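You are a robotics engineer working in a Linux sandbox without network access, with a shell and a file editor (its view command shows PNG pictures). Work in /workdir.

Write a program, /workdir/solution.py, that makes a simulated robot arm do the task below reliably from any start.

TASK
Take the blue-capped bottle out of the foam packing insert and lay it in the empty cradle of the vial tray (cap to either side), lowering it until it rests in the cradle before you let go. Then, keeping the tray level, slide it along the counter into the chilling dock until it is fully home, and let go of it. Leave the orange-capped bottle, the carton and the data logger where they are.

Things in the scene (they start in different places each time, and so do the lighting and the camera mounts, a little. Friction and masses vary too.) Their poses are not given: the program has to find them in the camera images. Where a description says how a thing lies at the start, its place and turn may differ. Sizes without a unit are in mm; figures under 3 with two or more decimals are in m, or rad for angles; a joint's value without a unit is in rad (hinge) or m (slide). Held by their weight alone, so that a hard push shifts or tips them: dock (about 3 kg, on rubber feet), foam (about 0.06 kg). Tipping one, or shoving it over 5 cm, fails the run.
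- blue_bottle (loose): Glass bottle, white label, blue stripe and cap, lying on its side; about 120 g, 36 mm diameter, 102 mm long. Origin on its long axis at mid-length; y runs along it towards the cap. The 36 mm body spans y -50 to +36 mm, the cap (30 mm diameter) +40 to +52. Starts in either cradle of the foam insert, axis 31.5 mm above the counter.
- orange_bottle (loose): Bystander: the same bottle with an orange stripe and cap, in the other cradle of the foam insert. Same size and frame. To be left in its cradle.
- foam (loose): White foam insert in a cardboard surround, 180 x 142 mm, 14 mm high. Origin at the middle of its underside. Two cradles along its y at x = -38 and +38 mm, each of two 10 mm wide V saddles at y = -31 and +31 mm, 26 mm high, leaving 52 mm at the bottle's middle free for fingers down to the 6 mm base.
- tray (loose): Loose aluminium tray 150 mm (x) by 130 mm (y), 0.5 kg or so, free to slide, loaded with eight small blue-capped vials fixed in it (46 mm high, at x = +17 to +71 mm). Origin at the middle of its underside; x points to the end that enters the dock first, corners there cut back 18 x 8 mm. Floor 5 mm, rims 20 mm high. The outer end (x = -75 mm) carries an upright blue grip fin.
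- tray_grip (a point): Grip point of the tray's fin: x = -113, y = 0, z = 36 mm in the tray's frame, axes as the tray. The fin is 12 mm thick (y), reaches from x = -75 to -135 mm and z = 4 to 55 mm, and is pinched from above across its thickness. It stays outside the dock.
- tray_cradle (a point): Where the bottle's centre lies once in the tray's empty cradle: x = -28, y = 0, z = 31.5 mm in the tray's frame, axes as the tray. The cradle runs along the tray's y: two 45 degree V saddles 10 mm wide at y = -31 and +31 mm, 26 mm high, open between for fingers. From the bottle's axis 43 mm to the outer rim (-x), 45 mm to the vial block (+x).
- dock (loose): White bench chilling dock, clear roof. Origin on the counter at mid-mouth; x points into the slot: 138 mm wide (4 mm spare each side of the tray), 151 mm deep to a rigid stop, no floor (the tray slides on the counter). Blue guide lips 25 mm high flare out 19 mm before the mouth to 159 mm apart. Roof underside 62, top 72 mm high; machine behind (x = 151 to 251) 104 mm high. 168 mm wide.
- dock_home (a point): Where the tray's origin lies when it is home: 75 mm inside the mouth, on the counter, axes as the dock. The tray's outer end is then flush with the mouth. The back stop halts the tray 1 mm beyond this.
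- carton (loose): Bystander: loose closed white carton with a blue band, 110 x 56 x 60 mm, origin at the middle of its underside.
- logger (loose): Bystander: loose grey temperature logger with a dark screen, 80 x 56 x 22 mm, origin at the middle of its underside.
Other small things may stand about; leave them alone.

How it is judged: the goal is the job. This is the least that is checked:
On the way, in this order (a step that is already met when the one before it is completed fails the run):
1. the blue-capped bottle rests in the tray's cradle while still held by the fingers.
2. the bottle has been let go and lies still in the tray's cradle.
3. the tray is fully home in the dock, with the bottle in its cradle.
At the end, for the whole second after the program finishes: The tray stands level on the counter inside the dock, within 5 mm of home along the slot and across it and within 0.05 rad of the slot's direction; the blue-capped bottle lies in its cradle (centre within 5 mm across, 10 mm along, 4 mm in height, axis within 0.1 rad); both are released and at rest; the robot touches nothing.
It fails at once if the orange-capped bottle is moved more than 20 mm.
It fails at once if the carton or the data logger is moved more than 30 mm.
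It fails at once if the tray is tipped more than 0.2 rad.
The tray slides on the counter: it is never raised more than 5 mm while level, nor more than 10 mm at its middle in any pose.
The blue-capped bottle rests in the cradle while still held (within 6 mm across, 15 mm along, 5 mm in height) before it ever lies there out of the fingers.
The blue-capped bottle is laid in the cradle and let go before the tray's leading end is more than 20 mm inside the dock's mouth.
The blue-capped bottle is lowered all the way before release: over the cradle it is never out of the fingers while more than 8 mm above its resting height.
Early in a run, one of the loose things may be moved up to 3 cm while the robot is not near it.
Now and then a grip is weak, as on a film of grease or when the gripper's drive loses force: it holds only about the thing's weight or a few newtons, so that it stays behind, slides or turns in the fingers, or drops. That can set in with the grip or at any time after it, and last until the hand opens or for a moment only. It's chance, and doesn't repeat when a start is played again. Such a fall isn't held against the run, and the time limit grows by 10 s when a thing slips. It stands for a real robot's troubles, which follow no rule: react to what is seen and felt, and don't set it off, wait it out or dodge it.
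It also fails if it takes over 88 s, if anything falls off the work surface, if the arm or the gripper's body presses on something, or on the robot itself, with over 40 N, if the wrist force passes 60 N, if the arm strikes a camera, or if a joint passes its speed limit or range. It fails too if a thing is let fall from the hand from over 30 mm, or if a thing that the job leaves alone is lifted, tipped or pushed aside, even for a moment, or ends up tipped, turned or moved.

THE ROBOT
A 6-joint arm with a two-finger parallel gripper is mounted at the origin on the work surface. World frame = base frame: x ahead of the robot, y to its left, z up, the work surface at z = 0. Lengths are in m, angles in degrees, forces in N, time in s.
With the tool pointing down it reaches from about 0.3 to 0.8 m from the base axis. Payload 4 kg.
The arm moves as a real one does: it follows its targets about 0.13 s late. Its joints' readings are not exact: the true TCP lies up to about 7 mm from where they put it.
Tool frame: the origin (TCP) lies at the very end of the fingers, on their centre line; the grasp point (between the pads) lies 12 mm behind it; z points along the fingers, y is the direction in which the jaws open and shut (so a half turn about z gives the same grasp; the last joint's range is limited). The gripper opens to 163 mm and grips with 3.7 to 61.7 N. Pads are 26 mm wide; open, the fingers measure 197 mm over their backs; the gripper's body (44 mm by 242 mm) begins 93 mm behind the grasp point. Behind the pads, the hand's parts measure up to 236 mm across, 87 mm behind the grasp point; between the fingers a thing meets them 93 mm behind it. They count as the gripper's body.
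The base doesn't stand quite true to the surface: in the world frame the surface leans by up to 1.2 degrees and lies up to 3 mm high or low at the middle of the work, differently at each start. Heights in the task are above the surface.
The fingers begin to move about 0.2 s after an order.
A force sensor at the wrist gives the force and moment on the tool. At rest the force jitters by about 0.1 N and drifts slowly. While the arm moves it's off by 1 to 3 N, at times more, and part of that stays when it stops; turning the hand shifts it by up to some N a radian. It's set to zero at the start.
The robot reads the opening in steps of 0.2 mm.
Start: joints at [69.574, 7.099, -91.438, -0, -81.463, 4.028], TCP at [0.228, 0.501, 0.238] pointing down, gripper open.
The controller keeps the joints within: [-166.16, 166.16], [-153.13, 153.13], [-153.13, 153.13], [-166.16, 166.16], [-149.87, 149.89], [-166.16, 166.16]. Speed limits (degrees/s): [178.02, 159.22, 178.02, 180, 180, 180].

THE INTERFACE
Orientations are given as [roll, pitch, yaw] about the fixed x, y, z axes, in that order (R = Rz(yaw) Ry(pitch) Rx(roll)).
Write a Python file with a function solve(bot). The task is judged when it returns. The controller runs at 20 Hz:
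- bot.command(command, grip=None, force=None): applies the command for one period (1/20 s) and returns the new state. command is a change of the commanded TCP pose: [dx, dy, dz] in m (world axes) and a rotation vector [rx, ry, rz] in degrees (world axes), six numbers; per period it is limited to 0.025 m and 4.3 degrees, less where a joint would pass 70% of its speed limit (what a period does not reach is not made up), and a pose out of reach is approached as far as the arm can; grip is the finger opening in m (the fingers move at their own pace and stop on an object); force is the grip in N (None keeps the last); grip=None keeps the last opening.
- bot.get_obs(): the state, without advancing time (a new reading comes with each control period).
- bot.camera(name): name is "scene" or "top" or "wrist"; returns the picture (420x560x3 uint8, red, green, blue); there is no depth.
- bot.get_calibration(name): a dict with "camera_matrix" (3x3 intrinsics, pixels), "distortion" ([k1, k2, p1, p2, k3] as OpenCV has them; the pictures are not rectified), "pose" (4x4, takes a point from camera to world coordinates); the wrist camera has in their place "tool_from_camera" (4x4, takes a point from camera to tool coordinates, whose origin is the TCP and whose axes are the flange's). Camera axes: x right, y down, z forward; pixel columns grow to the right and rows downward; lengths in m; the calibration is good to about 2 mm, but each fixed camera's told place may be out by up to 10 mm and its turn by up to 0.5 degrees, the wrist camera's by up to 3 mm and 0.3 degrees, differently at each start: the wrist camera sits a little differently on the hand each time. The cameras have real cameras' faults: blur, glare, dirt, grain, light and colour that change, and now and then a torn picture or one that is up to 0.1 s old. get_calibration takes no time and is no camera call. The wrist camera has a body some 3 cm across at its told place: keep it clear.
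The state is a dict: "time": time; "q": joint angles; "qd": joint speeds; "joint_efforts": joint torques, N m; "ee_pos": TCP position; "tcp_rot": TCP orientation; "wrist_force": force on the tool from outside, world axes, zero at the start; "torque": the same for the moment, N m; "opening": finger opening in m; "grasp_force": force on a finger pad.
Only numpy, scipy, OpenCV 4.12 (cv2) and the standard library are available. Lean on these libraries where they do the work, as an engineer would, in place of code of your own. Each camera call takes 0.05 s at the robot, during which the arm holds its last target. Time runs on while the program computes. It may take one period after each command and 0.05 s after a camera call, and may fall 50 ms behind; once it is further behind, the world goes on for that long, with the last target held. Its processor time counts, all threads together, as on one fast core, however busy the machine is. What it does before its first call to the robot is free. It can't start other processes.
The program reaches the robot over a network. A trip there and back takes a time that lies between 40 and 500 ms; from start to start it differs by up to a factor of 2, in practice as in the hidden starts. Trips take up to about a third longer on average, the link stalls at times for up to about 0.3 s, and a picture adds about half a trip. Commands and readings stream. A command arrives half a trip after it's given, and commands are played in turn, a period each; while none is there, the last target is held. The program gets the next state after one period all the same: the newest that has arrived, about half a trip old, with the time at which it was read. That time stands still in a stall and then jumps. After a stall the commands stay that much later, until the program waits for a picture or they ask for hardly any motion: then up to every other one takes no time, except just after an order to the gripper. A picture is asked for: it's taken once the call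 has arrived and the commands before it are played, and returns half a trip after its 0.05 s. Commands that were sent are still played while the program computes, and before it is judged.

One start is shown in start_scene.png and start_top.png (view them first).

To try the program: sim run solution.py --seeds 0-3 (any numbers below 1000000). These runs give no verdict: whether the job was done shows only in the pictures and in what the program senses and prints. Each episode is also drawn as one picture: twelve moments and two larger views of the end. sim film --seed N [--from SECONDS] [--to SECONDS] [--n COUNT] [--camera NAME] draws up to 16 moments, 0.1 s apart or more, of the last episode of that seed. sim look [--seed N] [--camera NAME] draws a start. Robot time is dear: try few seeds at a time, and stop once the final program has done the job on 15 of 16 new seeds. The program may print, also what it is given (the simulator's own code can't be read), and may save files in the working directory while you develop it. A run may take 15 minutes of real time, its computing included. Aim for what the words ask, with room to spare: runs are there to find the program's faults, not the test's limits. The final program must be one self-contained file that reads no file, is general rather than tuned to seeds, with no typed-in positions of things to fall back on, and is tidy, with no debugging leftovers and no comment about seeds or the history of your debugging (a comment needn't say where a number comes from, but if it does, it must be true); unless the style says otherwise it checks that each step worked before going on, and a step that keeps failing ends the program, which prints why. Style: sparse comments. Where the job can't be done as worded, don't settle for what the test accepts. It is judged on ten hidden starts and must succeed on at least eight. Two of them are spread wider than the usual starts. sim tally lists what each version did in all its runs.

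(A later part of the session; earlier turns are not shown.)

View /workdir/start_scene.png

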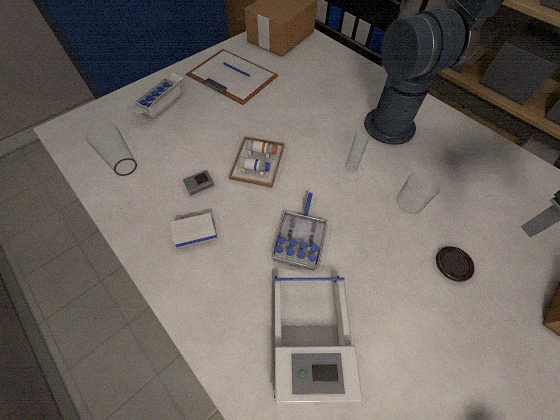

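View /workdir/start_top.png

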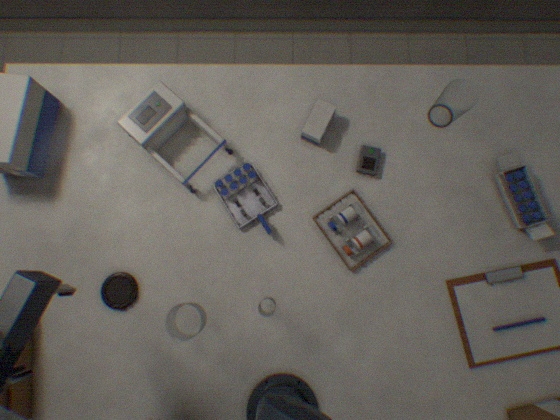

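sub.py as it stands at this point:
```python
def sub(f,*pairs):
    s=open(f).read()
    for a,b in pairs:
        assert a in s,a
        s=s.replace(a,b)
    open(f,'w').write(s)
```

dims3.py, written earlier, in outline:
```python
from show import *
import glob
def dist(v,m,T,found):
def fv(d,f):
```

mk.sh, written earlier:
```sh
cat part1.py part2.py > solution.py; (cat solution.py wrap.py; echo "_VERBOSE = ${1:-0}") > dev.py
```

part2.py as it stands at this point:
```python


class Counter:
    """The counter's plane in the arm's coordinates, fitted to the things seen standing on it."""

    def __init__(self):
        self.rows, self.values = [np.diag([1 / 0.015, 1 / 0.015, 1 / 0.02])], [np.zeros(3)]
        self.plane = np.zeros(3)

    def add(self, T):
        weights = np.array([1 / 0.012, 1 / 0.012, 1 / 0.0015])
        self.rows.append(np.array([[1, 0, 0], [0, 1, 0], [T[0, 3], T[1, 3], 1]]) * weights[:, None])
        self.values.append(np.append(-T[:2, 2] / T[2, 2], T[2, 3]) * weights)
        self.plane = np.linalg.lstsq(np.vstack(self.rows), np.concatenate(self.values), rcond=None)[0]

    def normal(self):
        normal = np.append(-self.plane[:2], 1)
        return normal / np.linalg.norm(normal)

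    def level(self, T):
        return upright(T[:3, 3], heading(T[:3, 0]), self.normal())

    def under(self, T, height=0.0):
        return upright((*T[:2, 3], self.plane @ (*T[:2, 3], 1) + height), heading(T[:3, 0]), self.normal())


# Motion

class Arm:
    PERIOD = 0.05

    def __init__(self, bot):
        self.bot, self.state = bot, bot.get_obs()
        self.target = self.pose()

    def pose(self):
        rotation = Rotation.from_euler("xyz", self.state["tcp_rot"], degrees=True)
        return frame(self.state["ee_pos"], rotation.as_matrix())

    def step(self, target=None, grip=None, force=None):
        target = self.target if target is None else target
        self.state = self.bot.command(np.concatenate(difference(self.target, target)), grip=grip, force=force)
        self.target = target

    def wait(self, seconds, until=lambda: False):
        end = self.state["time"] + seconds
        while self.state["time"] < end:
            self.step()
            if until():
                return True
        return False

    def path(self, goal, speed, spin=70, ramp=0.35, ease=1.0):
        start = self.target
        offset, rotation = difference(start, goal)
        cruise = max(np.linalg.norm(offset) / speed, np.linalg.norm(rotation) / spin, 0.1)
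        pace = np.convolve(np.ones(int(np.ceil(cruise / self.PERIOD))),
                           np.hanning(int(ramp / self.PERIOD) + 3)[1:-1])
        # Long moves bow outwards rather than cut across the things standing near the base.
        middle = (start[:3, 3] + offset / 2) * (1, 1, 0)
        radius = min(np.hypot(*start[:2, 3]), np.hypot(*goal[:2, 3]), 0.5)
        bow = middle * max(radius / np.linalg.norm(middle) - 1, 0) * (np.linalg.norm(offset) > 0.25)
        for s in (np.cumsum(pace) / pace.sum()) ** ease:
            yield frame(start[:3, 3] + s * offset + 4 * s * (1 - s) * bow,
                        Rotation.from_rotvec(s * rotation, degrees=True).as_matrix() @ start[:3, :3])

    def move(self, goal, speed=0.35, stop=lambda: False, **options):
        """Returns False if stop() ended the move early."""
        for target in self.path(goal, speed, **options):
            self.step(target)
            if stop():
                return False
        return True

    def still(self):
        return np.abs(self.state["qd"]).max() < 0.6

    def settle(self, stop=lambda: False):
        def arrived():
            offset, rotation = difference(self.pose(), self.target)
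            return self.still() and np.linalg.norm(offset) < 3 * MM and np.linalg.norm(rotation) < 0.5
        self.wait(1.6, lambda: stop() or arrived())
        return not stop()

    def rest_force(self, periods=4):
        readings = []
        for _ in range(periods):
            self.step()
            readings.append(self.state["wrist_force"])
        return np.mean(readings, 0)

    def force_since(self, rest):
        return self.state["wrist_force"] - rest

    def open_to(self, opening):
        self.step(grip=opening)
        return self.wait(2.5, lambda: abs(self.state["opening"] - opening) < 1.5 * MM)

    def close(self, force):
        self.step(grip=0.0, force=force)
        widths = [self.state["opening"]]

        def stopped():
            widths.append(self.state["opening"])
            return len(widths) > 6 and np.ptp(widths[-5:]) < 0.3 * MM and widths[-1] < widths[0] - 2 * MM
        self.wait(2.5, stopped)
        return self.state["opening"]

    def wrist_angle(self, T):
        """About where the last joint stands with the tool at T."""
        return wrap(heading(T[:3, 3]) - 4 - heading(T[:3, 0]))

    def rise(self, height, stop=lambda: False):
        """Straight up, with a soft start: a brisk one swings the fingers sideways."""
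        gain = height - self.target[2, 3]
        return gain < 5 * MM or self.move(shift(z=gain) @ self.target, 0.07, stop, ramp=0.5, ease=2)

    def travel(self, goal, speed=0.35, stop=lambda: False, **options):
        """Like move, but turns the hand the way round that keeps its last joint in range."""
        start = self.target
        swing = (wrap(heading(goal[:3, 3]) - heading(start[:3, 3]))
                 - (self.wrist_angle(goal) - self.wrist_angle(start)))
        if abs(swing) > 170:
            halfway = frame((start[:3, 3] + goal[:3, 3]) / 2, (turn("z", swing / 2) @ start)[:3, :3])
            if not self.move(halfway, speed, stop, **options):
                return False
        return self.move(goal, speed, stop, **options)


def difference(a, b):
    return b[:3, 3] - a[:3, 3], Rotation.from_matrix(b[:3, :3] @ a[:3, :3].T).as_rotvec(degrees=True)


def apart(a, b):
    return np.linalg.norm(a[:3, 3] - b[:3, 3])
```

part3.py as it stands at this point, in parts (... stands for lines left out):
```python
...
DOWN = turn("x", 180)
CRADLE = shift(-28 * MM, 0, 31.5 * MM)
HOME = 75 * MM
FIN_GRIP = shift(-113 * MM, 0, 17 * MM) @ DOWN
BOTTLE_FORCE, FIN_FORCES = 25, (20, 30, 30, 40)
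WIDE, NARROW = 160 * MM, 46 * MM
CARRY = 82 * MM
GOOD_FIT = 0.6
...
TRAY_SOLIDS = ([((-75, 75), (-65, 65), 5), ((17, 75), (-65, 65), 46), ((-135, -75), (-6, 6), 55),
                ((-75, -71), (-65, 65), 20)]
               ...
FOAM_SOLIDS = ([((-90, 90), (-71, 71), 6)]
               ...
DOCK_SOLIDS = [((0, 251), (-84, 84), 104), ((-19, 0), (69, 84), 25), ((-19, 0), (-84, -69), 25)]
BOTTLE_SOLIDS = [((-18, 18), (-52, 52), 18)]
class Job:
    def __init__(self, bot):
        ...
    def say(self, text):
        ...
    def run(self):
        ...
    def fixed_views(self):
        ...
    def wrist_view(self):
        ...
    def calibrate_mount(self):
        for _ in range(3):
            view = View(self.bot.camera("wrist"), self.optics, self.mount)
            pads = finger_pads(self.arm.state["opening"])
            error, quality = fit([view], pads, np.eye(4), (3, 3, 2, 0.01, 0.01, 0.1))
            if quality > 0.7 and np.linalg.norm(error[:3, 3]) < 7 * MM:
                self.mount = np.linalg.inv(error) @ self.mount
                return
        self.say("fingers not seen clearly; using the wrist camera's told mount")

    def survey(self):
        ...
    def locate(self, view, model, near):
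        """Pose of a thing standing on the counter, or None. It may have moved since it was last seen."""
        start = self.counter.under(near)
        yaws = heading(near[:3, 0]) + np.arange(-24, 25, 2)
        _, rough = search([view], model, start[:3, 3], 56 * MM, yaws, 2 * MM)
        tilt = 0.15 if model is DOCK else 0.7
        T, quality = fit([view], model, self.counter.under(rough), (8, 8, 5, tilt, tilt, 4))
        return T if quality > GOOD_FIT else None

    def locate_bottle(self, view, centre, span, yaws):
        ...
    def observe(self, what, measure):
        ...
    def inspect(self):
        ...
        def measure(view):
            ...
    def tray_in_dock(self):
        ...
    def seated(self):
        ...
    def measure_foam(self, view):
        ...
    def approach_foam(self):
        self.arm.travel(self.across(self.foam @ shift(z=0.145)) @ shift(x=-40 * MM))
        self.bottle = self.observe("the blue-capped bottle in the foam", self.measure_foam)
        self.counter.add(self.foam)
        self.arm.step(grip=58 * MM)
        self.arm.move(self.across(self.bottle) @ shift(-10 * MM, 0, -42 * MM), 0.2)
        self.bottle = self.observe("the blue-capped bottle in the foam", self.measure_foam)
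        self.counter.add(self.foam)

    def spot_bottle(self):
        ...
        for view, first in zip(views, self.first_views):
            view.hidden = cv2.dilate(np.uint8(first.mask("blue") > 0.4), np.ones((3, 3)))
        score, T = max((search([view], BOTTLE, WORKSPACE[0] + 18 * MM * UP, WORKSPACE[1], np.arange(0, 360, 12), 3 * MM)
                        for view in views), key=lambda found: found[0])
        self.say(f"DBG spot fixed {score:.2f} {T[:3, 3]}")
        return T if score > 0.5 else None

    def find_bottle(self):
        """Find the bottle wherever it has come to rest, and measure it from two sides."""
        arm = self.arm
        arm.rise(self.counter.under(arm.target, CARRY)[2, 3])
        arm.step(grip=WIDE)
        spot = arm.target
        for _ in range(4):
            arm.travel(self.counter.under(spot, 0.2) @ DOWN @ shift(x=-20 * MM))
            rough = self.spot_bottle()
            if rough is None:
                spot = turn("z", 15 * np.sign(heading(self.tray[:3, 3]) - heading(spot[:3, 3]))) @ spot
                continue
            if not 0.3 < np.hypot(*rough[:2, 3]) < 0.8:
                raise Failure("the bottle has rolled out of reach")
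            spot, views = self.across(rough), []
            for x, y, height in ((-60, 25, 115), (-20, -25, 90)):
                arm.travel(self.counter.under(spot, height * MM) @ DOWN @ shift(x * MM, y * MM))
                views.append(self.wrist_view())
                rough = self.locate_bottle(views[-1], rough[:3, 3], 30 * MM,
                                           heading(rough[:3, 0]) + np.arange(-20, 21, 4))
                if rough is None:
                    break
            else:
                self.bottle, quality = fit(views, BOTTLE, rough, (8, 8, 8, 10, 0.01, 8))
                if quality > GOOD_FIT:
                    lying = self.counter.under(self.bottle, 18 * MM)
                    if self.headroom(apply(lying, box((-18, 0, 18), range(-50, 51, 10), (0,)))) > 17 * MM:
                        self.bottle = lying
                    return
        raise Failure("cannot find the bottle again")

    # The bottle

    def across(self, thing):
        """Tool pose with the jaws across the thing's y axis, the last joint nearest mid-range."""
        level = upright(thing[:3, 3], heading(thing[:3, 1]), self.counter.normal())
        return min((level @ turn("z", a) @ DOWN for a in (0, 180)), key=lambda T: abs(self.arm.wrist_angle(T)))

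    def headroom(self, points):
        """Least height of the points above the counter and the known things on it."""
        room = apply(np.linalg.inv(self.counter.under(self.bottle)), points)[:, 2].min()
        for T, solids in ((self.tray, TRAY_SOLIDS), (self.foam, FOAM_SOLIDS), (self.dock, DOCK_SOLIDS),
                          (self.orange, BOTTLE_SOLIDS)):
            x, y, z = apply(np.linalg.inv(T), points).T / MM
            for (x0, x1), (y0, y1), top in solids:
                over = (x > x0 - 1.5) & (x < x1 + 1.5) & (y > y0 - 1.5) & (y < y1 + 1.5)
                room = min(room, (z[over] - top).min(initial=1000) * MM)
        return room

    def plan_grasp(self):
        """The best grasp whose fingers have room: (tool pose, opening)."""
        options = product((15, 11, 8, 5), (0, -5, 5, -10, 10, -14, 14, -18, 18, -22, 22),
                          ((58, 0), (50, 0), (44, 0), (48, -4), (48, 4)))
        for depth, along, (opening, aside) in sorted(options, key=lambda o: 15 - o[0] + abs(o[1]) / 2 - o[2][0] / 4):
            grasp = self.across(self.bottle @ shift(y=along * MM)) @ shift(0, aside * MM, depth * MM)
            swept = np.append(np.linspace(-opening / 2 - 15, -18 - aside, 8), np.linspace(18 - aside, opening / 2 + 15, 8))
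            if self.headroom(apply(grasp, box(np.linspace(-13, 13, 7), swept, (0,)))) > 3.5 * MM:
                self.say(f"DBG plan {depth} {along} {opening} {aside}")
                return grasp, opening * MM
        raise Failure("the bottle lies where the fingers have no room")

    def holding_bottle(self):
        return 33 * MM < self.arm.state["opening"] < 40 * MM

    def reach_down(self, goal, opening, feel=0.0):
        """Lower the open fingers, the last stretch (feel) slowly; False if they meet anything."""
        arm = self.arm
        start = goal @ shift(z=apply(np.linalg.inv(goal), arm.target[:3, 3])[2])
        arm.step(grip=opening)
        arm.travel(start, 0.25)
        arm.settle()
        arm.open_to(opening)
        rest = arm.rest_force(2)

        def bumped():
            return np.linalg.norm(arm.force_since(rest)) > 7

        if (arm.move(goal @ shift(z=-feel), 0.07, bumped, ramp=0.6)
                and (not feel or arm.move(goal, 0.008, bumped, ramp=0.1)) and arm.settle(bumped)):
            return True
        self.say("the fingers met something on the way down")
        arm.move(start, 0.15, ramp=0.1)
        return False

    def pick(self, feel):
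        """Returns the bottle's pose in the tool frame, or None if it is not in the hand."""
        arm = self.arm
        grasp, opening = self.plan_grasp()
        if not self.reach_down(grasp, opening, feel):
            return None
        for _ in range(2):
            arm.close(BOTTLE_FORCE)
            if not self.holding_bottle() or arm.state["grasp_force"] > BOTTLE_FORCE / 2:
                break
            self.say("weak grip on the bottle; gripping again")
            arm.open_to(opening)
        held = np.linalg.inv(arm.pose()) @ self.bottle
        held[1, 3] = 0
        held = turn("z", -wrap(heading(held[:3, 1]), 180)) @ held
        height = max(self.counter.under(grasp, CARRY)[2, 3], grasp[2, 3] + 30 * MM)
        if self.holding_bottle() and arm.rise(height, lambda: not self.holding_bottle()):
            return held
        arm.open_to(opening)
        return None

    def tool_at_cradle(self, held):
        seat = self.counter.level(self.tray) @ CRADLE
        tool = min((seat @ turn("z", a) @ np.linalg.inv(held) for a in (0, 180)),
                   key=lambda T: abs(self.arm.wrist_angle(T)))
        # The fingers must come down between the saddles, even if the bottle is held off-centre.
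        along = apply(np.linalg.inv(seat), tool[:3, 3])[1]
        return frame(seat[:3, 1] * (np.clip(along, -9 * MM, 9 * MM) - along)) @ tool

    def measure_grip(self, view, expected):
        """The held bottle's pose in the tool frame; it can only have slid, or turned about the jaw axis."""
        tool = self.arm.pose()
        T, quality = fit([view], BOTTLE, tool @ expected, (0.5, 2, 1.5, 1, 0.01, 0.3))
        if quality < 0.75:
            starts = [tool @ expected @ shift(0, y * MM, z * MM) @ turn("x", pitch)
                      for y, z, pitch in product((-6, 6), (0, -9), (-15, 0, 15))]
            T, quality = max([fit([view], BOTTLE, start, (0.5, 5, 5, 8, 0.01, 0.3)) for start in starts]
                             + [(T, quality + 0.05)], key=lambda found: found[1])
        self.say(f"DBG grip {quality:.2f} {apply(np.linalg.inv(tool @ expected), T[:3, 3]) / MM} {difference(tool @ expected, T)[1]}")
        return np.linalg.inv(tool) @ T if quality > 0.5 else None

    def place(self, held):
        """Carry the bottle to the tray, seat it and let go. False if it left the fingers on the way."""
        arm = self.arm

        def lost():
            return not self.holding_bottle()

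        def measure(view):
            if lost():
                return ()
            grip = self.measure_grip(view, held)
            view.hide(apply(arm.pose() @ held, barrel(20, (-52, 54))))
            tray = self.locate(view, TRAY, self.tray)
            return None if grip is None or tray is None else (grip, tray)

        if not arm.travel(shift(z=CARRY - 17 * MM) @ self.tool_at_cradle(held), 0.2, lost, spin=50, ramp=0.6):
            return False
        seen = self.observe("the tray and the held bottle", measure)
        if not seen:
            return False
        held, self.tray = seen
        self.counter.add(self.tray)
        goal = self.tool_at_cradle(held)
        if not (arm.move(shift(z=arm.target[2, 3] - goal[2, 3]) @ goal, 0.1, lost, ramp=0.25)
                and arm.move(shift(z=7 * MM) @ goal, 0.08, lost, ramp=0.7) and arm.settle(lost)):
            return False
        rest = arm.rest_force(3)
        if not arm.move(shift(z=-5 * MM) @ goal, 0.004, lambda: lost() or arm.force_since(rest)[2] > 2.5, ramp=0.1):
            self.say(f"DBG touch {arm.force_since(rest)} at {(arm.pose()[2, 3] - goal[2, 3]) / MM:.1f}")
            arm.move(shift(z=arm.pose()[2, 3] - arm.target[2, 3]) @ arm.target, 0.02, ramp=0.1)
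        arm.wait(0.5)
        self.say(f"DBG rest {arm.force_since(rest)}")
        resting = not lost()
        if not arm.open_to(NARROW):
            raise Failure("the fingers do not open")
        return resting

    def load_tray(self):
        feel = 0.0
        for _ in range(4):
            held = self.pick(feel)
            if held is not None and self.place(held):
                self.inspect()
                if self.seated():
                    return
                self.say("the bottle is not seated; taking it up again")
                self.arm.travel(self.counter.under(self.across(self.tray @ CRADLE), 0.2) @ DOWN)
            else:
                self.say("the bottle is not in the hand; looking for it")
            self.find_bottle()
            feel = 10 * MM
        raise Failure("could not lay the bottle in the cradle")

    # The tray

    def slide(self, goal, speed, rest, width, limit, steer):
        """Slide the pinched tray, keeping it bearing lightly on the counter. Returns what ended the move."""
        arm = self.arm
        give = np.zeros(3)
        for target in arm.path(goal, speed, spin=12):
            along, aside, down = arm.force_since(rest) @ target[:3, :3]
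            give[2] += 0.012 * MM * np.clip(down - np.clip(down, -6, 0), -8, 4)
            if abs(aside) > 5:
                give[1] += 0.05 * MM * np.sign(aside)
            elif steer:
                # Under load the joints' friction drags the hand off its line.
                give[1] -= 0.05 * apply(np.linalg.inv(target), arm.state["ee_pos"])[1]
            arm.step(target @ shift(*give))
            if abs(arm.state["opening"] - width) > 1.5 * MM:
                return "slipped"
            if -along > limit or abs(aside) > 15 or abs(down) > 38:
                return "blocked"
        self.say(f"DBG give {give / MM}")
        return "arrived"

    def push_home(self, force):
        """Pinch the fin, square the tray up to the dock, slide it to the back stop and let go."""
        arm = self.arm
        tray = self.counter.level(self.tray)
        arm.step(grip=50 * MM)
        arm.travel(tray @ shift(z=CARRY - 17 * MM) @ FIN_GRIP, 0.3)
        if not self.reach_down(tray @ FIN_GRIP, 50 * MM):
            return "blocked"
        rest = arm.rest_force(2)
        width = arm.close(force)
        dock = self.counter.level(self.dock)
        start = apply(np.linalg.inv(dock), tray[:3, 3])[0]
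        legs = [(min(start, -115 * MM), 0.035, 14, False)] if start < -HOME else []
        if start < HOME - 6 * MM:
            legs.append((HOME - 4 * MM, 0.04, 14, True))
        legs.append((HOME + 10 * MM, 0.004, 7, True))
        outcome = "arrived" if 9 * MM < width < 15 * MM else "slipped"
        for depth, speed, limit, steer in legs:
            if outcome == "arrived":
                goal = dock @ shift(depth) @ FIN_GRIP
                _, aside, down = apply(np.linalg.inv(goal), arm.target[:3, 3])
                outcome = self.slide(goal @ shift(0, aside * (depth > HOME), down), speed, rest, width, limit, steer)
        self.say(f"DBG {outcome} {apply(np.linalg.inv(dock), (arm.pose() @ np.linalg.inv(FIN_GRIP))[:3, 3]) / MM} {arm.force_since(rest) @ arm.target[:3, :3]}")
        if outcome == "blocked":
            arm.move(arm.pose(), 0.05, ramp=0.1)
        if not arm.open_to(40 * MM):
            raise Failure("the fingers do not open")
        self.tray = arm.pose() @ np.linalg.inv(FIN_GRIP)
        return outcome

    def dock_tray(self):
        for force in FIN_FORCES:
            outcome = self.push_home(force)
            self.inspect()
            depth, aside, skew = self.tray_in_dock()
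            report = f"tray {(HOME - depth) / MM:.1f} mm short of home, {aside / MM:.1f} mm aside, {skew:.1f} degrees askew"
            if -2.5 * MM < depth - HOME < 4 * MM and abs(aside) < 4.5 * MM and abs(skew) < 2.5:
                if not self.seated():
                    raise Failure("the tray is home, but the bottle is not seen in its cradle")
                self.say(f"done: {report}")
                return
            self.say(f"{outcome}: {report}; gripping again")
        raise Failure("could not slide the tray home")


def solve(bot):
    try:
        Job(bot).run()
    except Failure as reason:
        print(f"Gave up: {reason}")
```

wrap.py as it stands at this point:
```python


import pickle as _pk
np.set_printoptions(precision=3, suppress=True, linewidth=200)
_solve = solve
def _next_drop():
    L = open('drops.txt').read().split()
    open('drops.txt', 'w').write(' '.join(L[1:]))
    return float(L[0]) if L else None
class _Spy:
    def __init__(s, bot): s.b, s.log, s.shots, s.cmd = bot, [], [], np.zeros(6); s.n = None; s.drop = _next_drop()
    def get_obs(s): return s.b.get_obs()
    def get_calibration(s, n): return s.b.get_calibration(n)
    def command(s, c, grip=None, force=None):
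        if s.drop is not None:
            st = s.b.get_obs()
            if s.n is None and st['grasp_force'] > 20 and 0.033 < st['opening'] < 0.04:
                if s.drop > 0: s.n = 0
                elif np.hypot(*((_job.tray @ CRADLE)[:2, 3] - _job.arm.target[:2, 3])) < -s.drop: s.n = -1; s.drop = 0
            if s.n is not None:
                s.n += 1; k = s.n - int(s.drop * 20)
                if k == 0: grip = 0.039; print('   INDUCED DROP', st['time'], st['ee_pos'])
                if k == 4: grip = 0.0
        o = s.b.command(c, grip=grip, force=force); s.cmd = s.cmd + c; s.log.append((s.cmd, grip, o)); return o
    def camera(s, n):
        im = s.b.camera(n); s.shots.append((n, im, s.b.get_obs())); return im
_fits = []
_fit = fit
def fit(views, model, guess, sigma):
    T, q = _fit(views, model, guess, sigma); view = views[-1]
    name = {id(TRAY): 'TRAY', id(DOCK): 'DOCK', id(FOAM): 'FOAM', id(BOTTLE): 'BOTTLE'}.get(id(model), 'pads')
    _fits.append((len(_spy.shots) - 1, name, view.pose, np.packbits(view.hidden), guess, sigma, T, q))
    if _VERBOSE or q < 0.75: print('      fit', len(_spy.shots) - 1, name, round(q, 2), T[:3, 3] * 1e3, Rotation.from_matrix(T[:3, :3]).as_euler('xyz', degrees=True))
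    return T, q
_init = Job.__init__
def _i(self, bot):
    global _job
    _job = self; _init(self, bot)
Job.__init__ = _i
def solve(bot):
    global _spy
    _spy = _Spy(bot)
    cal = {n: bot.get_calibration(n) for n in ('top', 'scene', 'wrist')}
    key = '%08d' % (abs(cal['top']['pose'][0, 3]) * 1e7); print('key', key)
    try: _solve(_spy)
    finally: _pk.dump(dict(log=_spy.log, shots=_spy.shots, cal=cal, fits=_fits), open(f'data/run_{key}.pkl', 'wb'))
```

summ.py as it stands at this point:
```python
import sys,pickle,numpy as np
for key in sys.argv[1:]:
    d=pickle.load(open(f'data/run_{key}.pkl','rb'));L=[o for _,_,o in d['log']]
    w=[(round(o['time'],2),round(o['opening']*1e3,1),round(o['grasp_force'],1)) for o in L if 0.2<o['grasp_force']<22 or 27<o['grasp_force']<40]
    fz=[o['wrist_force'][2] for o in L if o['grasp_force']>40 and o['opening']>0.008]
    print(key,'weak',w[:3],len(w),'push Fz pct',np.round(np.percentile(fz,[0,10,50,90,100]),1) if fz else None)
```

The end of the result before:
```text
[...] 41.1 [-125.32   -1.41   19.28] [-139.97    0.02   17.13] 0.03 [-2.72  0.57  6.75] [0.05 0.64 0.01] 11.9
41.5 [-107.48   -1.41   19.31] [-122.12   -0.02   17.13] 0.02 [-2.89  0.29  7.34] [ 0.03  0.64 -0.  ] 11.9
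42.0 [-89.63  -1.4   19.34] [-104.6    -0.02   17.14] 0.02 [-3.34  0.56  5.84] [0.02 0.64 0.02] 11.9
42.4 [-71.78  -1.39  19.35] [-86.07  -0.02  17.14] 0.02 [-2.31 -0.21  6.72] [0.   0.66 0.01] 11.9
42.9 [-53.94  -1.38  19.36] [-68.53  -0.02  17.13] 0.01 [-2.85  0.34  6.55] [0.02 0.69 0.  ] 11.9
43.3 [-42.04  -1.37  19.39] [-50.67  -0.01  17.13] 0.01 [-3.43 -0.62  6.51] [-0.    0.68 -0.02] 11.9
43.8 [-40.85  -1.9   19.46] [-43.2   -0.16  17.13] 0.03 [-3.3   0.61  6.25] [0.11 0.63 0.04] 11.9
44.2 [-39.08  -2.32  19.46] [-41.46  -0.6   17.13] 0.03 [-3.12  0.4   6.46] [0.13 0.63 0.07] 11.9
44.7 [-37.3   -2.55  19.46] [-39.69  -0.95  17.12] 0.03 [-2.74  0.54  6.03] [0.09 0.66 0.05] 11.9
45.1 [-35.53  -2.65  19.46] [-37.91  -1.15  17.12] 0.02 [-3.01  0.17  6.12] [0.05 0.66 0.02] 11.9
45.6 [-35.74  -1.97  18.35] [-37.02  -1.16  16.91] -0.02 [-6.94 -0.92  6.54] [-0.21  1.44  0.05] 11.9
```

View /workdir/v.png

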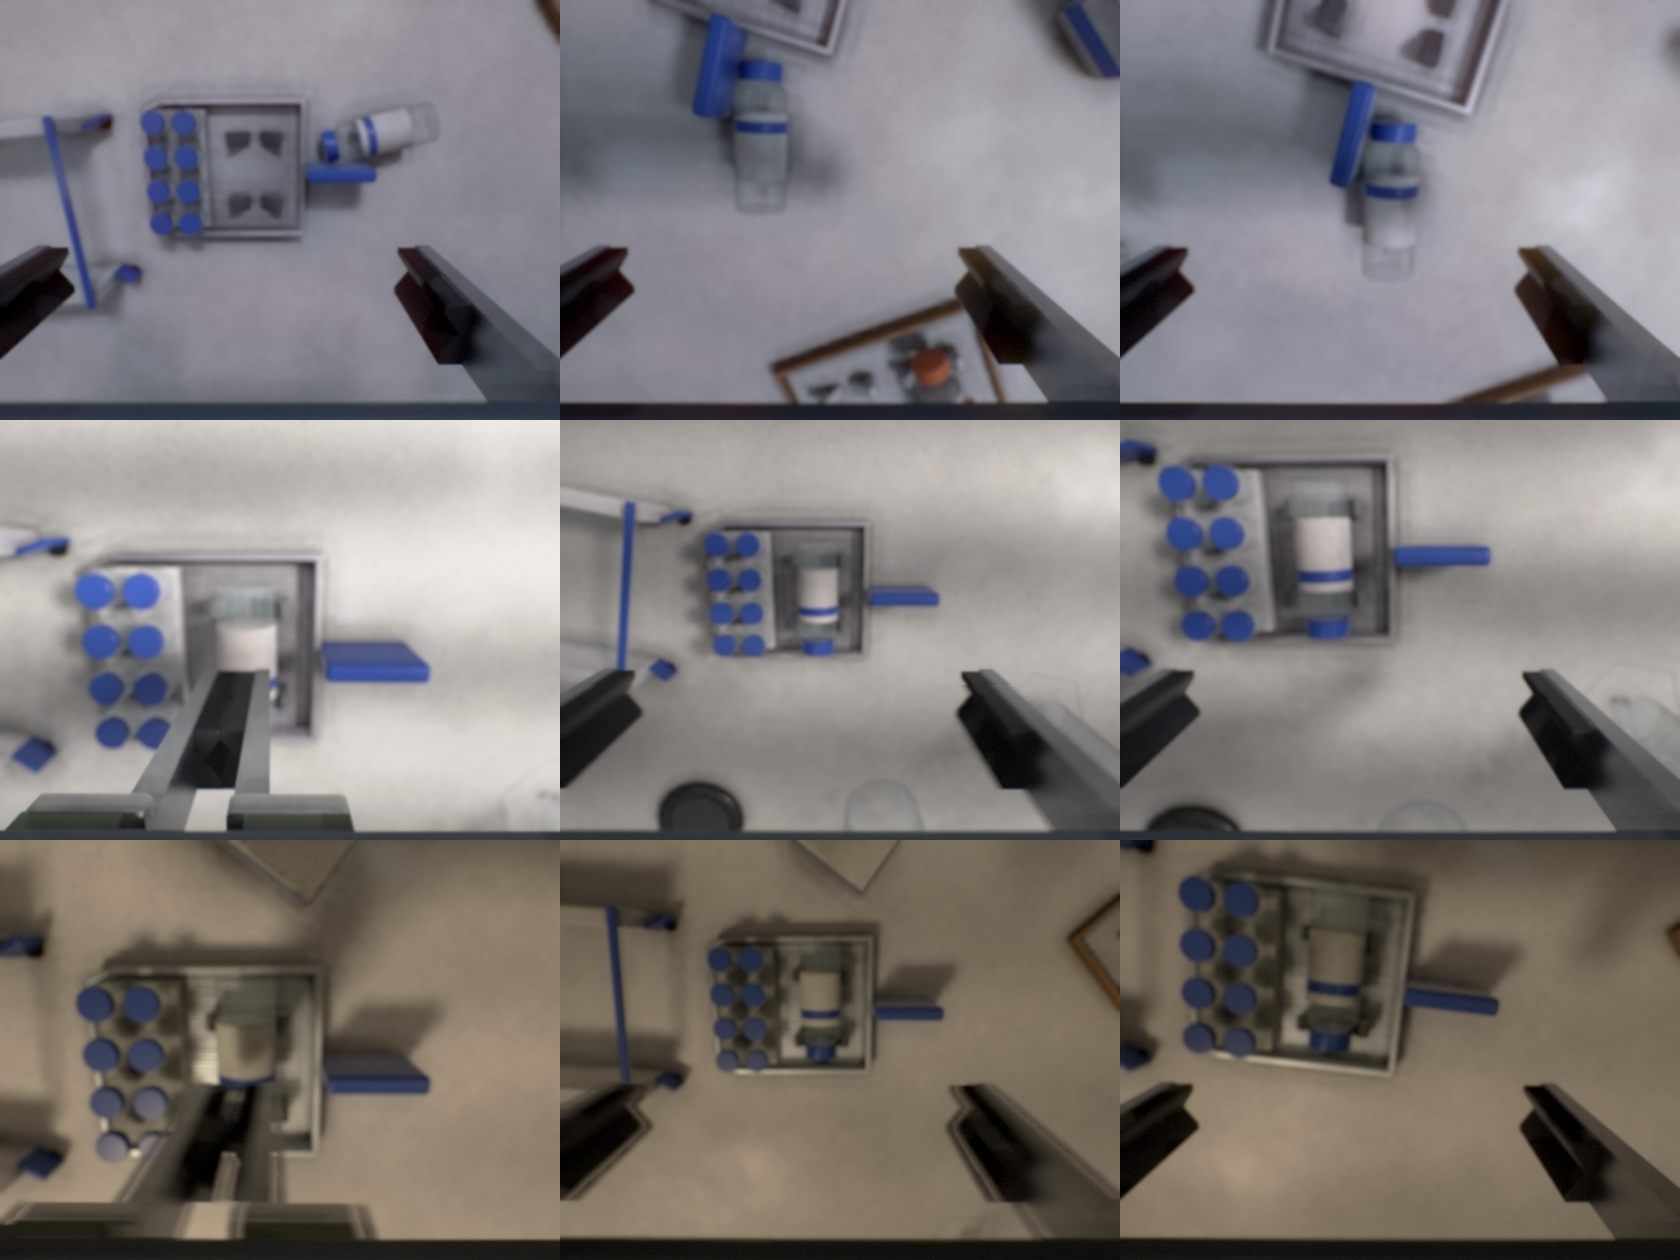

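```bash
cd /workdir; python3 - <<'E'
from sub import sub
sub('part2.py',("heading(T[:3, 3]) - 4 - heading","heading(T[:3, 3]) + 4 - heading"),
("""    def path(self, goal, speed, spin=70, ramp=0.35, ease=1.0):
        start = self.target
""","""    def path(self, start, goal, speed, spin=70, ramp=0.35, ease=1.0):
"""),("self.path(goal, speed, **options)","self.path(self.target, goal, speed, **options)"),
("""    def still(self):
        return np.abs(self.state["qd"]).max() < 0.6

""",""),("return self.still() and np.linalg.norm(offset)","return np.abs(self.state[\"qd\"]).max() < 0.6 and np.linalg.norm(offset)"),
("    def rest_force(self, periods=4):","    def rest_force(self, periods=3):"),
("""    def rise(self""","""    def recoil(self, height):
        \"\"\"Cancel the motion still under way and go back up from where the hand was last seen.\"\"\"
        self.move(shift(z=self.pose()[2, 3] + height - self.target[2, 3]) @ self.target, 0.25, ramp=0.1)

    def rise(self"""),
("""        self.step(grip=opening)
        return self.wait(2.5, lambda: abs(self.state["opening"] - opening) < 1.5 * MM)
""","""        self.step(grip=opening)
        if not self.wait(3, lambda: abs(self.state["opening"] - opening) < 2 * MM):
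            raise Failure("the fingers do not open")
"""),
("""        self.wait(2.5, stopped)
        return self.state["opening"]
""","""        self.wait(2.5, stopped)
        self.width = self.state["opening"]
        return self.width

    def grip_changed(self, margin=2.5 * MM):
        return abs(self.state["opening"] - self.width) > margin
"""),("        self.target = self.pose()\n","        self.target, self.width = self.pose(), self.state[\"opening\"]\n"))
s=open('part3.py').read()
i=s.index('    def find_bottle');j=s.index('    def dock_tray')
s=s[:i]+'''    def find_bottle(self):
        """Find the bottle wherever it has come to rest; two looks must agree."""
        arm = self.arm
        arm.rise(self.counter.under(arm.target, CARRY)[2, 3])
        arm.step(grip=WIDE)
        spot = arm.target
        for _ in range(4):
            arm.travel(self.counter.under(spot, 0.2) @ DOWN @ shift(x=-20 * MM))
            bottle = self.spot_bottle()
            if bottle is None:
                spot = turn("z", 15 * np.sign(heading(self.tray[:3, 3]) - heading(spot[:3, 3]))) @ spot
                continue
            if not 0.3 < np.hypot(*bottle[:2, 3]) < 0.8:
                raise Failure("the bottle has rolled out of reach")
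            spot = self.across(bottle)
            for x, height in ((-50, 125), (-25, 90)):
                if bottle is not None:
                    arm.travel(self.counter.under(self.across(bottle), height * MM) @ DOWN @ shift(x * MM))
                    before, yaws = bottle, heading(bottle[:3, 0]) + np.arange(-20, 21, 4)
                    bottle = self.locate_bottle(self.wrist_view(), before[:3, 3], 30 * MM, yaws)
            if bottle is not None and apart(before, bottle) < 7 * MM:
                self.bottle = self.counter.under(bottle, 18 * MM) if self.on_counter(bottle) else bottle
                self.say(f"DBG found {bottle[:3, 3] / MM} {self.bottle[:3, 3] / MM} {bottle[:3, 1]} {apart(before, bottle) / MM:.1f}")
                return
        raise Failure("cannot find the bottle again")

    # The bottle

    def handier(self, tools, wrist=None):
        """The tool pose that keeps the last joint near mid-range and near where it is."""
        wrist = self.arm.wrist_angle(self.arm.target) if wrist is None else wrist
        return min(tools, key=lambda T: abs(self.arm.wrist_angle(T)) + 0.5 * abs(self.arm.wrist_angle(T) - wrist))

    def across(self, thing, wrist=None):
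        """Tool pose at the thing's origin with the jaws across its y axis."""
        level = upright(thing[:3, 3], heading(thing[:3, 1]), self.counter.normal())
        return self.handier([level @ turn("z", a) @ DOWN for a in (0, 180)], wrist)

    def headroom(self, T, xs, ys):
        """Least height of a grid of points (mm, about T) above the counter and the known things on it."""
        points = apply(T, box(xs, ys, (0,)))
        room = apply(np.linalg.inv(self.counter.under(T)), points)[:, 2].min()
        for thing, solids in ((self.tray, TRAY_SOLIDS), (self.foam, FOAM_SOLIDS), (self.dock, DOCK_SOLIDS),
                              (self.orange, BOTTLE_SOLIDS)):
            x, y, z = apply(np.linalg.inv(thing), points).T / MM
            for (x0, x1), (y0, y1), top in solids:
                over = (x > x0 - 1.5) & (x < x1 + 1.5) & (y > y0 - 1.5) & (y < y1 + 1.5)
                room = min(room, (z[over] - top).min(initial=1000) * MM)
        return room

    def on_counter(self, bottle):
        lying = self.counter.under(bottle, 18 * MM)
        return apart(lying, bottle) < 8 * MM and self.headroom(lying, (-9, 0, 9), range(-45, 46, 5)) > 17 * MM

    def fingers_fit(self, grasp, opening, width, aside=0):
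        swept = np.append(np.linspace(-opening / 2 - 15, -width / 2 - aside, 8),
                          np.linspace(width / 2 - aside, opening / 2 + 15, 8))
        return self.headroom(grasp, np.linspace(-13, 13, 7), swept) > 3.5 * MM

    def plan_grasp(self):
        """The deepest, most central grasp whose fingers have room: (tool pose, opening), or None."""
        options = product((15, 11, 8, 5), (0, -5, 5, -10, 10, -14, 14, -18, 18, -22, 22),
                          ((58, 0), (50, 0), (44, 0), (48, -4), (48, 4)))
        for depth, along, (opening, aside) in sorted(options, key=lambda o: abs(o[1]) / 2 - o[0] - o[2][0] / 4):
            grasp = self.across(self.bottle @ shift(y=along * MM)) @ shift(0, aside * MM, depth * MM)
            if self.fingers_fit(grasp, opening, 36, aside):
                self.say(f"DBG plan {depth} {along} {opening} {aside}")
                return grasp, opening * MM
        return None

    def reach_down(self, goal, opening, feel=0.0):
        """Lower the open fingers, the last stretch (feel) slowly; False if they meet anything."""
        arm = self.arm
        drop = -apply(np.linalg.inv(goal), arm.target[:3, 3])[2]
        arm.step(grip=opening)
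        arm.travel(goal @ shift(z=-drop), 0.25)
        arm.settle()
        arm.open_to(opening)
        rest = arm.rest_force()

        def bumped():
            return np.linalg.norm(arm.force_since(rest)) > 6

        if (arm.move(goal @ shift(z=-min(feel, drop)), 0.07, bumped, ramp=0.6)
                and (not feel or arm.move(goal, 0.011, bumped, ramp=0.1)) and arm.settle(bumped)):
            return True
        self.say("the fingers met something on the way down")
        arm.recoil(8 * MM)
        return False

    def lift(self, grasp, opening, width):
        """Close on the bottle and lift it; a grip that proves weak is put back and taken again."""
        arm = self.arm
        height = max(self.counter.under(grasp, CARRY)[2, 3], grasp[2, 3] + 30 * MM)

        def failing():
            return arm.grip_changed() or arm.state["grasp_force"] < BOTTLE_FORCE / 3

        for _ in range(3):
            if abs(arm.close(BOTTLE_FORCE) - width) > 3.5 * MM:
                break
            if not failing() and arm.rise(height, failing):
                return True
            if arm.grip_changed():
                arm.rise(height)
                return False
            self.say("weak grip on the bottle; putting it back to grip again")
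            if not (arm.move(grasp, 0.05, arm.grip_changed) and arm.settle(arm.grip_changed)):
                arm.recoil(10 * MM)
                return False
            arm.open_to(opening)
        arm.open_to(opening)
        return False

    def set_down(self, goal, opening):
        """Lower the bottle until it bears on its support, then let go. False if it slipped out first."""
        arm = self.arm
        lowered = (arm.move(shift(z=arm.target[2, 3] - goal[2, 3]) @ goal, 0.1, arm.grip_changed, ramp=0.25)
                   and arm.move(shift(z=7 * MM) @ goal, 0.055, arm.grip_changed, ramp=0.5)
                   and arm.settle(arm.grip_changed))
        if not lowered:
            arm.recoil(10 * MM)
            return False
        rest = arm.rest_force()
        if not arm.move(shift(z=-5 * MM) @ goal, 0.004, lambda: arm.force_since(rest)[2] > 2.5, ramp=0.1):
            self.say(f"DBG touch {arm.force_since(rest)} at {(arm.pose()[2, 3] - goal[2, 3]) / MM:.1f}")
            arm.recoil(0)
        arm.wait(0.5)
        resting = not arm.grip_changed()
        arm.open_to(opening)
        return resting

    def pull_clear(self):
        """Take a hemmed-in bottle by its ends and put it on open counter."""
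        self.say("no room beside the bottle; moving it clear by its ends")
        middle = self.across(self.bottle @ shift(y=MM) @ turn("z", 90))
        grasps = [T for T in (middle @ shift(z=depth * MM) for depth in (11, 8, 5, 2)) if self.fingers_fit(T, 116, 102)]
        places = [self.counter.under(shift(x * MM, y * MM) @ self.bottle, 18 * MM)
                  for x, y in product(range(-150, 151, 30), repeat=2) if np.hypot(x, y) > 40]
        between = frame((self.tray[:3, 3] + self.foam[:3, 3]) / 2)
        places.sort(key=lambda T: apart(T, self.bottle) + apart(T, between) / 2)
        place = next((T for T in places if self.headroom(T, range(-48, 49, 8), range(-80, 81, 8)) > 17 * MM), None)
        if not grasps or place is None:
            raise Failure("the bottle lies where the fingers have no room")
        if self.reach_down(grasps[0], 116 * MM, 55 * MM) and self.lift(grasps[0], 116 * MM, 102 * MM):
            self.set_down(place @ np.linalg.inv(self.bottle) @ grasps[0], 116 * MM)

    def tool_at_cradle(self, held):
        seat = self.counter.level(self.tray) @ CRADLE
        tool = self.handier([seat @ turn("z", a) @ np.linalg.inv(held) for a in (0, 180)])
        # The fingers must come down between the saddles, even if the bottle is held off-centre.
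        along = apply(np.linalg.inv(seat), tool[:3, 3])[1]
        return frame(seat[:3, 1] * (np.clip(along, -9 * MM, 9 * MM) - along)) @ tool

    def measure_grip(self, view, expected):
        """The held bottle's pose in the tool frame; it can only have slid, or turned about the jaw axis."""
        tool = self.arm.pose()
        T, quality = fit([view], BOTTLE, tool @ expected, (0.5, 1, 2, 1.5, 0.01, 0.3))
        if quality < 0.75:
            starts = [tool @ expected @ shift(z=z * MM) @ turn("x", pitch)
                      for z, pitch in product((0, -9), (-30, -15, 0, 15, 30))]
            T, quality = max([fit([view], BOTTLE, start, (0.5, 3, 5, 8, 0.01, 0.3)) for start in starts]
                             + [(T, quality + 0.05)], key=lambda found: found[1])
        self.say(f"DBG grip {quality:.2f} {apply(np.linalg.inv(tool @ expected), T[:3, 3]) / MM} {difference(tool @ expected, T)[1]}")
        return np.linalg.inv(tool) @ T if quality > 0.5 else None

    def place(self, grasp):
        """Carry the bottle to the tray, seat it and let go. False if it left the fingers on the way."""
        arm = self.arm
        held = np.linalg.inv(grasp) @ self.bottle
        held[1, 3] = 0

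        def measure(view):
            if arm.grip_changed():
                return ()
            grip = self.measure_grip(view, held)
            view.hide(apply(arm.pose() @ held, barrel(20, (-52, 54))))
            tray = self.locate(view, TRAY, self.tray)
            return None if grip is None or tray is None else (grip, tray)

        for _ in range(3):
            above = shift(z=CARRY - 17 * MM) @ self.tool_at_cradle(held)
            if not arm.travel(above, 0.2, arm.grip_changed, spin=50, ramp=0.6):
                return False
            seen = self.observe("the tray and the held bottle", measure)
            if not seen:
                return False
            expected, (held, self.tray) = self.tray, seen
            if apart(expected, self.tray) < 8 * MM:
                self.counter.add(self.tray)
                return self.set_down(self.tool_at_cradle(held), NARROW)
        raise Failure("the tray is not seen twice in the same place")

    def load_tray(self):
        feel, hemmed_in = 0.0, False
        for _ in range(5):
            plan = None if hemmed_in else self.plan_grasp()
            hemmed_in = False
            if plan is None:
                self.pull_clear()
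            elif not self.reach_down(*plan, feel):
                hemmed_in = self.on_counter(self.bottle)
            elif self.lift(*plan, 36 * MM) and self.place(plan[0]):
                self.inspect()
                if self.seated():
                    return
                self.say("the bottle is not seated; taking it up again")
                self.arm.travel(self.counter.under(self.across(self.tray @ CRADLE), 0.2) @ DOWN)
            else:
                self.say("the bottle is not in the hand; looking for it")
            self.find_bottle()
            # On the open counter there may be things beside it that are not modelled.
            feel = (58 if self.on_counter(self.bottle) else 15) * MM
        raise Failure("could not lay the bottle in the cradle")

    # The tray

    def slide_tray(self, rest):
        """Square the pinched tray up to the dock and slide it to the back stop. Returns what ended the move."""
        arm, dock = self.arm, self.counter.level(self.dock)
        start, _, height = apply(np.linalg.inv(dock), (arm.target @ np.linalg.inv(FIN_GRIP))[:3, 3])
        # Each leg: depth in the dock, speed, greatest push.
        legs = [(min(start, -115 * MM), 0.035, 14)] if start < -HOME else []
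        if start < HOME - 6 * MM:
            legs.append((HOME - 4 * MM, 0.04, 14))
        legs.append((HOME + 10 * MM, 0.004, 7))
        line, give = arm.target, np.zeros(3)
        for depth, speed, limit in legs:
            for line in arm.path(line, dock @ shift(depth, 0, height) @ FIN_GRIP, speed, spin=12):
                along, aside, down = arm.force_since(rest) @ line[:3, :3]
                # Keep the tray bearing lightly on the counter, and yield to the guide lips.
                give[2] += 0.012 * MM * np.clip(down - np.clip(down, -7, 0), -8, 4)
                if abs(aside) > 5:
                    give[1] += 0.05 * MM * np.sign(aside)
                elif depth > 0:
                    # Under load the hand is dragged off its line.
                    give[1] -= 0.05 * apply(np.linalg.inv(line), arm.state["ee_pos"])[1]
                arm.step(line @ shift(*give))
                if arm.grip_changed(1.5 * MM):
                    return "the fin turned in the fingers"
                if -along > limit or abs(aside) > 15 or abs(down) > 38:
                    self.say(f"DBG blocked {apply(np.linalg.inv(dock), (arm.pose() @ np.linalg.inv(FIN_GRIP))[:3, 3]) / MM} {along:.1f} {aside:.1f} {down:.1f} give {give / MM}")
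                    arm.move(arm.pose(), 0.05, ramp=0.1)
                    return "the tray was stopped"
        return "no stop was felt"

    def push_home(self, force):
        arm = self.arm
        grip = self.counter.level(self.tray) @ FIN_GRIP
        arm.step(grip=50 * MM)
        arm.travel(shift(z=CARRY - 17 * MM) @ grip, 0.3)
        if not self.reach_down(grip, 50 * MM):
            return "the fin was not reached"
        rest = arm.rest_force()
        outcome = self.slide_tray(rest) if abs(arm.close(force) - 12 * MM) < 3 * MM else "the fin was missed"
        arm.open_to(40 * MM)
        self.tray = arm.pose() @ np.linalg.inv(FIN_GRIP)
        return outcome

'''+s[j:]
open('part3.py','w').write(s)
sub('part3.py',("self.arm.travel(self.across(self.foam @ shift(z=0.145)) @ shift(x=-40 * MM))",
"""wrist = self.arm.wrist_angle(self.across(self.tray @ CRADLE, 0))
        self.arm.travel(self.across(self.foam @ shift(z=0.145), wrist) @ shift(x=-40 * MM))"""),
('''report = f"tray {(HOME - depth) / MM:.1f} mm short of home, {aside / MM:.1f} mm aside, {skew:.1f} degrees askew"''',
 '''report = f"tray is {(depth - HOME) / MM:+.1f} mm along, {aside / MM:+.1f} mm across, {skew:+.1f} deg from home"'''))
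# single-view fit only
s=open('part1.py').read();i=s.index('def fit(views')
s=s[:i]+'''def fit(view, model, guess, sigma):
    """Fit the outline to the picture. sigma: how far (mm, degrees; own axes) the pose may stray
    from the guess. Returns the pose and the share of the visible outline that agrees with it."""
    # The seventh unknown is the amount, in pixels, by which blur and glare swell the colour.
    scale = np.append(np.multiply(sigma, [MM] * 3 + [np.pi / 180] * 3), 0.5)

    def pose(x):
        return guess @ frame(x[:3] * scale[:3], cv2.Rodrigues(x[3:6] * scale[3:6])[0])

    def misfit(x):
        return ((view.project(apply(pose(x), points)) - found) * normals).sum(1) + x[6] * scale[6]

    x = np.zeros(7)
    for reach in (9, 6, 4, 3, 3):
        points, normals, found, strength = find_edges(view, model, pose(x), reach)
        if len(points) < 12:
            return guess, 0.0
        strength = np.clip(strength / max(np.percentile(strength, 75), 0.01), 0, 1)
        for tolerance in (reach / 2, reach / 4):
            weight = strength / np.hypot(1, misfit(x) / tolerance)
            x = x + least_squares(lambda dx: np.append(weight * misfit(x + dx), x + dx), np.zeros(7), max_nfev=4).x
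    return pose(x), np.mean((np.abs(misfit(x)) < 1.2) & (strength > 0.25))
'''
open('part1.py','w').write(s)
s=open('part3.py').read().replace('fit([view],','fit(view,');open('part3.py','w').write(s)
sub('wrap.py',("def fit(views, model","def fit(view, model"),("_fit(views, model, guess, sigma); view = views[-1]","_fit(view, model, guess, sigma)"))
sub('summ.py',("if 0.2<o['grasp_force']<22 or 27<o['grasp_force']<40","if 0.2<o['grasp_force']<15"),("o['grasp_force']>40 and o['opening']>0.008","o['grasp_force']>15 and 0.014>o['opening']>0.008"))
E
sh mk.sh; cat > t4.py <<'E'
from dims3 import *
import time
class A:
    def pose(s): return s.T
class J(Job):
    def __init__(s): s.arm=A()
    def say(s,t): pass
rng=np.random.default_rng(0)
for key in ('03476525','03386479','03701409','03127228','03353402','03604880'):
    d=load(key);f=[f for f in d['fits'] if f[1]=='BOTTLE' and f[5][0]==.5][0];v=fv(d,f);o=d['shots'][f[0]][2]
    j=J();j.arm.T=frame(o['ee_pos'],Rotation.from_euler('xyz',o['tcp_rot'],degrees=True).as_matrix());true=np.linalg.inv(j.arm.T)@f[4];s=''
    for dy,dz,p in [(0,0,0),(0,-3,0),(0,-6,0),(0,-11,0),(0,-4,8),(0,-4,-8),(2,-6,20),(-2,-6,-20),(4,0,0)]:
        t=time.time();h=j.measure_grip(v,true@np.linalg.inv(shift(0,dy*MM,dz*MM)@turn('x',p)))
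        if h is None: s+=' None |';continue
        e=np.linalg.inv(true)@h;s+=f' {e[1,3]*1e3:.1f},{e[2,3]*1e3:.1f},{np.degrees(e[2,1]):.1f} ({time.time()-t:.1f}s)|'
    print(s)
E
python3 t4.py
```

```text
 0.0,0.2,-1.2 (0.0s)| -0.6,1.1,-1.4 (0.1s)| -1.2,2.0,-1.7 (0.1s)| -2.2,3.5,-2.2 (0.0s)| -1.4,2.2,-2.2 (0.1s)| 0.1,0.1,-0.7 (0.1s)| -3.2,4.8,-3.6 (0.1s)| -1.3,2.1,-1.7 (0.6s)| -2.2,3.4,-2.2 (0.0s)|
 0.2,-0.3,-1.8 (0.0s)| -0.4,0.7,-2.1 (0.0s)| -1.0,1.6,-2.4 (0.0s)| -2.1,3.1,-2.9 (0.0s)| -1.2,1.8,-2.8 (0.1s)| 0.3,-0.4,-1.5 (0.1s)| -3.1,4.6,-4.0 (0.1s)| 1.1,-1.6,-1.5 (0.6s)| -2.1,3.0,-2.9 (0.0s)|
 -0.4,-1.3,-0.3 (0.0s)| -1.1,-0.4,-0.6 (0.0s)| -1.7,0.5,-0.9 (0.0s)| -2.0,1.0,-0.9 (0.6s)| -1.9,0.9,-1.3 (0.1s)| -0.3,-1.5,0.2 (0.0s)| -3.9,3.8,-2.7 (0.1s)| -1.1,-0.3,-0.5 (0.4s)| -2.7,2.0,-1.3 (0.0s)|
 -0.1,-0.3,-1.1 (0.0s)| -0.7,0.6,-1.4 (0.0s)| -1.3,1.6,-1.7 (0.0s)| -2.3,3.1,-2.2 (0.0s)| -1.5,1.9,-2.1 (0.0s)| 0.0,-0.4,-0.8 (0.0s)| -3.4,4.7,-3.4 (0.1s)| -1.4,1.6,-1.8 (0.7s)| -2.3,3.0,-2.2 (0.1s)|
 1.1,2.1,-1.0 (0.1s)| 1.1,2.4,-1.1 (0.1s)| 1.2,2.7,-1.3 (0.1s)| 1.2,3.2,-1.5 (0.1s)| 1.0,3.3,-2.4 (0.1s)| 1.2,1.7,-0.2 (0.1s)| 1.1,2.6,-1.5 (0.6s)| 1.1,2.4,-1.1 (0.6s)| 0.9,1.8,-1.2 (0.1s)|
 -0.2,-1.6,0.1 (0.1s)| -0.8,-0.8,-0.2 (0.0s)| -1.4,0.1,-0.5 (0.0s)| 1.4,-3.7,1.0 (0.5s)| -1.7,0.4,-1.0 (0.0s)| -0.1,-1.7,0.8 (0.0s)| 0.0,-1.9,0.2 (0.5s)| -0.3,-1.5,0.0 (0.7s)| -2.6,1.6,-1.0 (0.1s)|
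```

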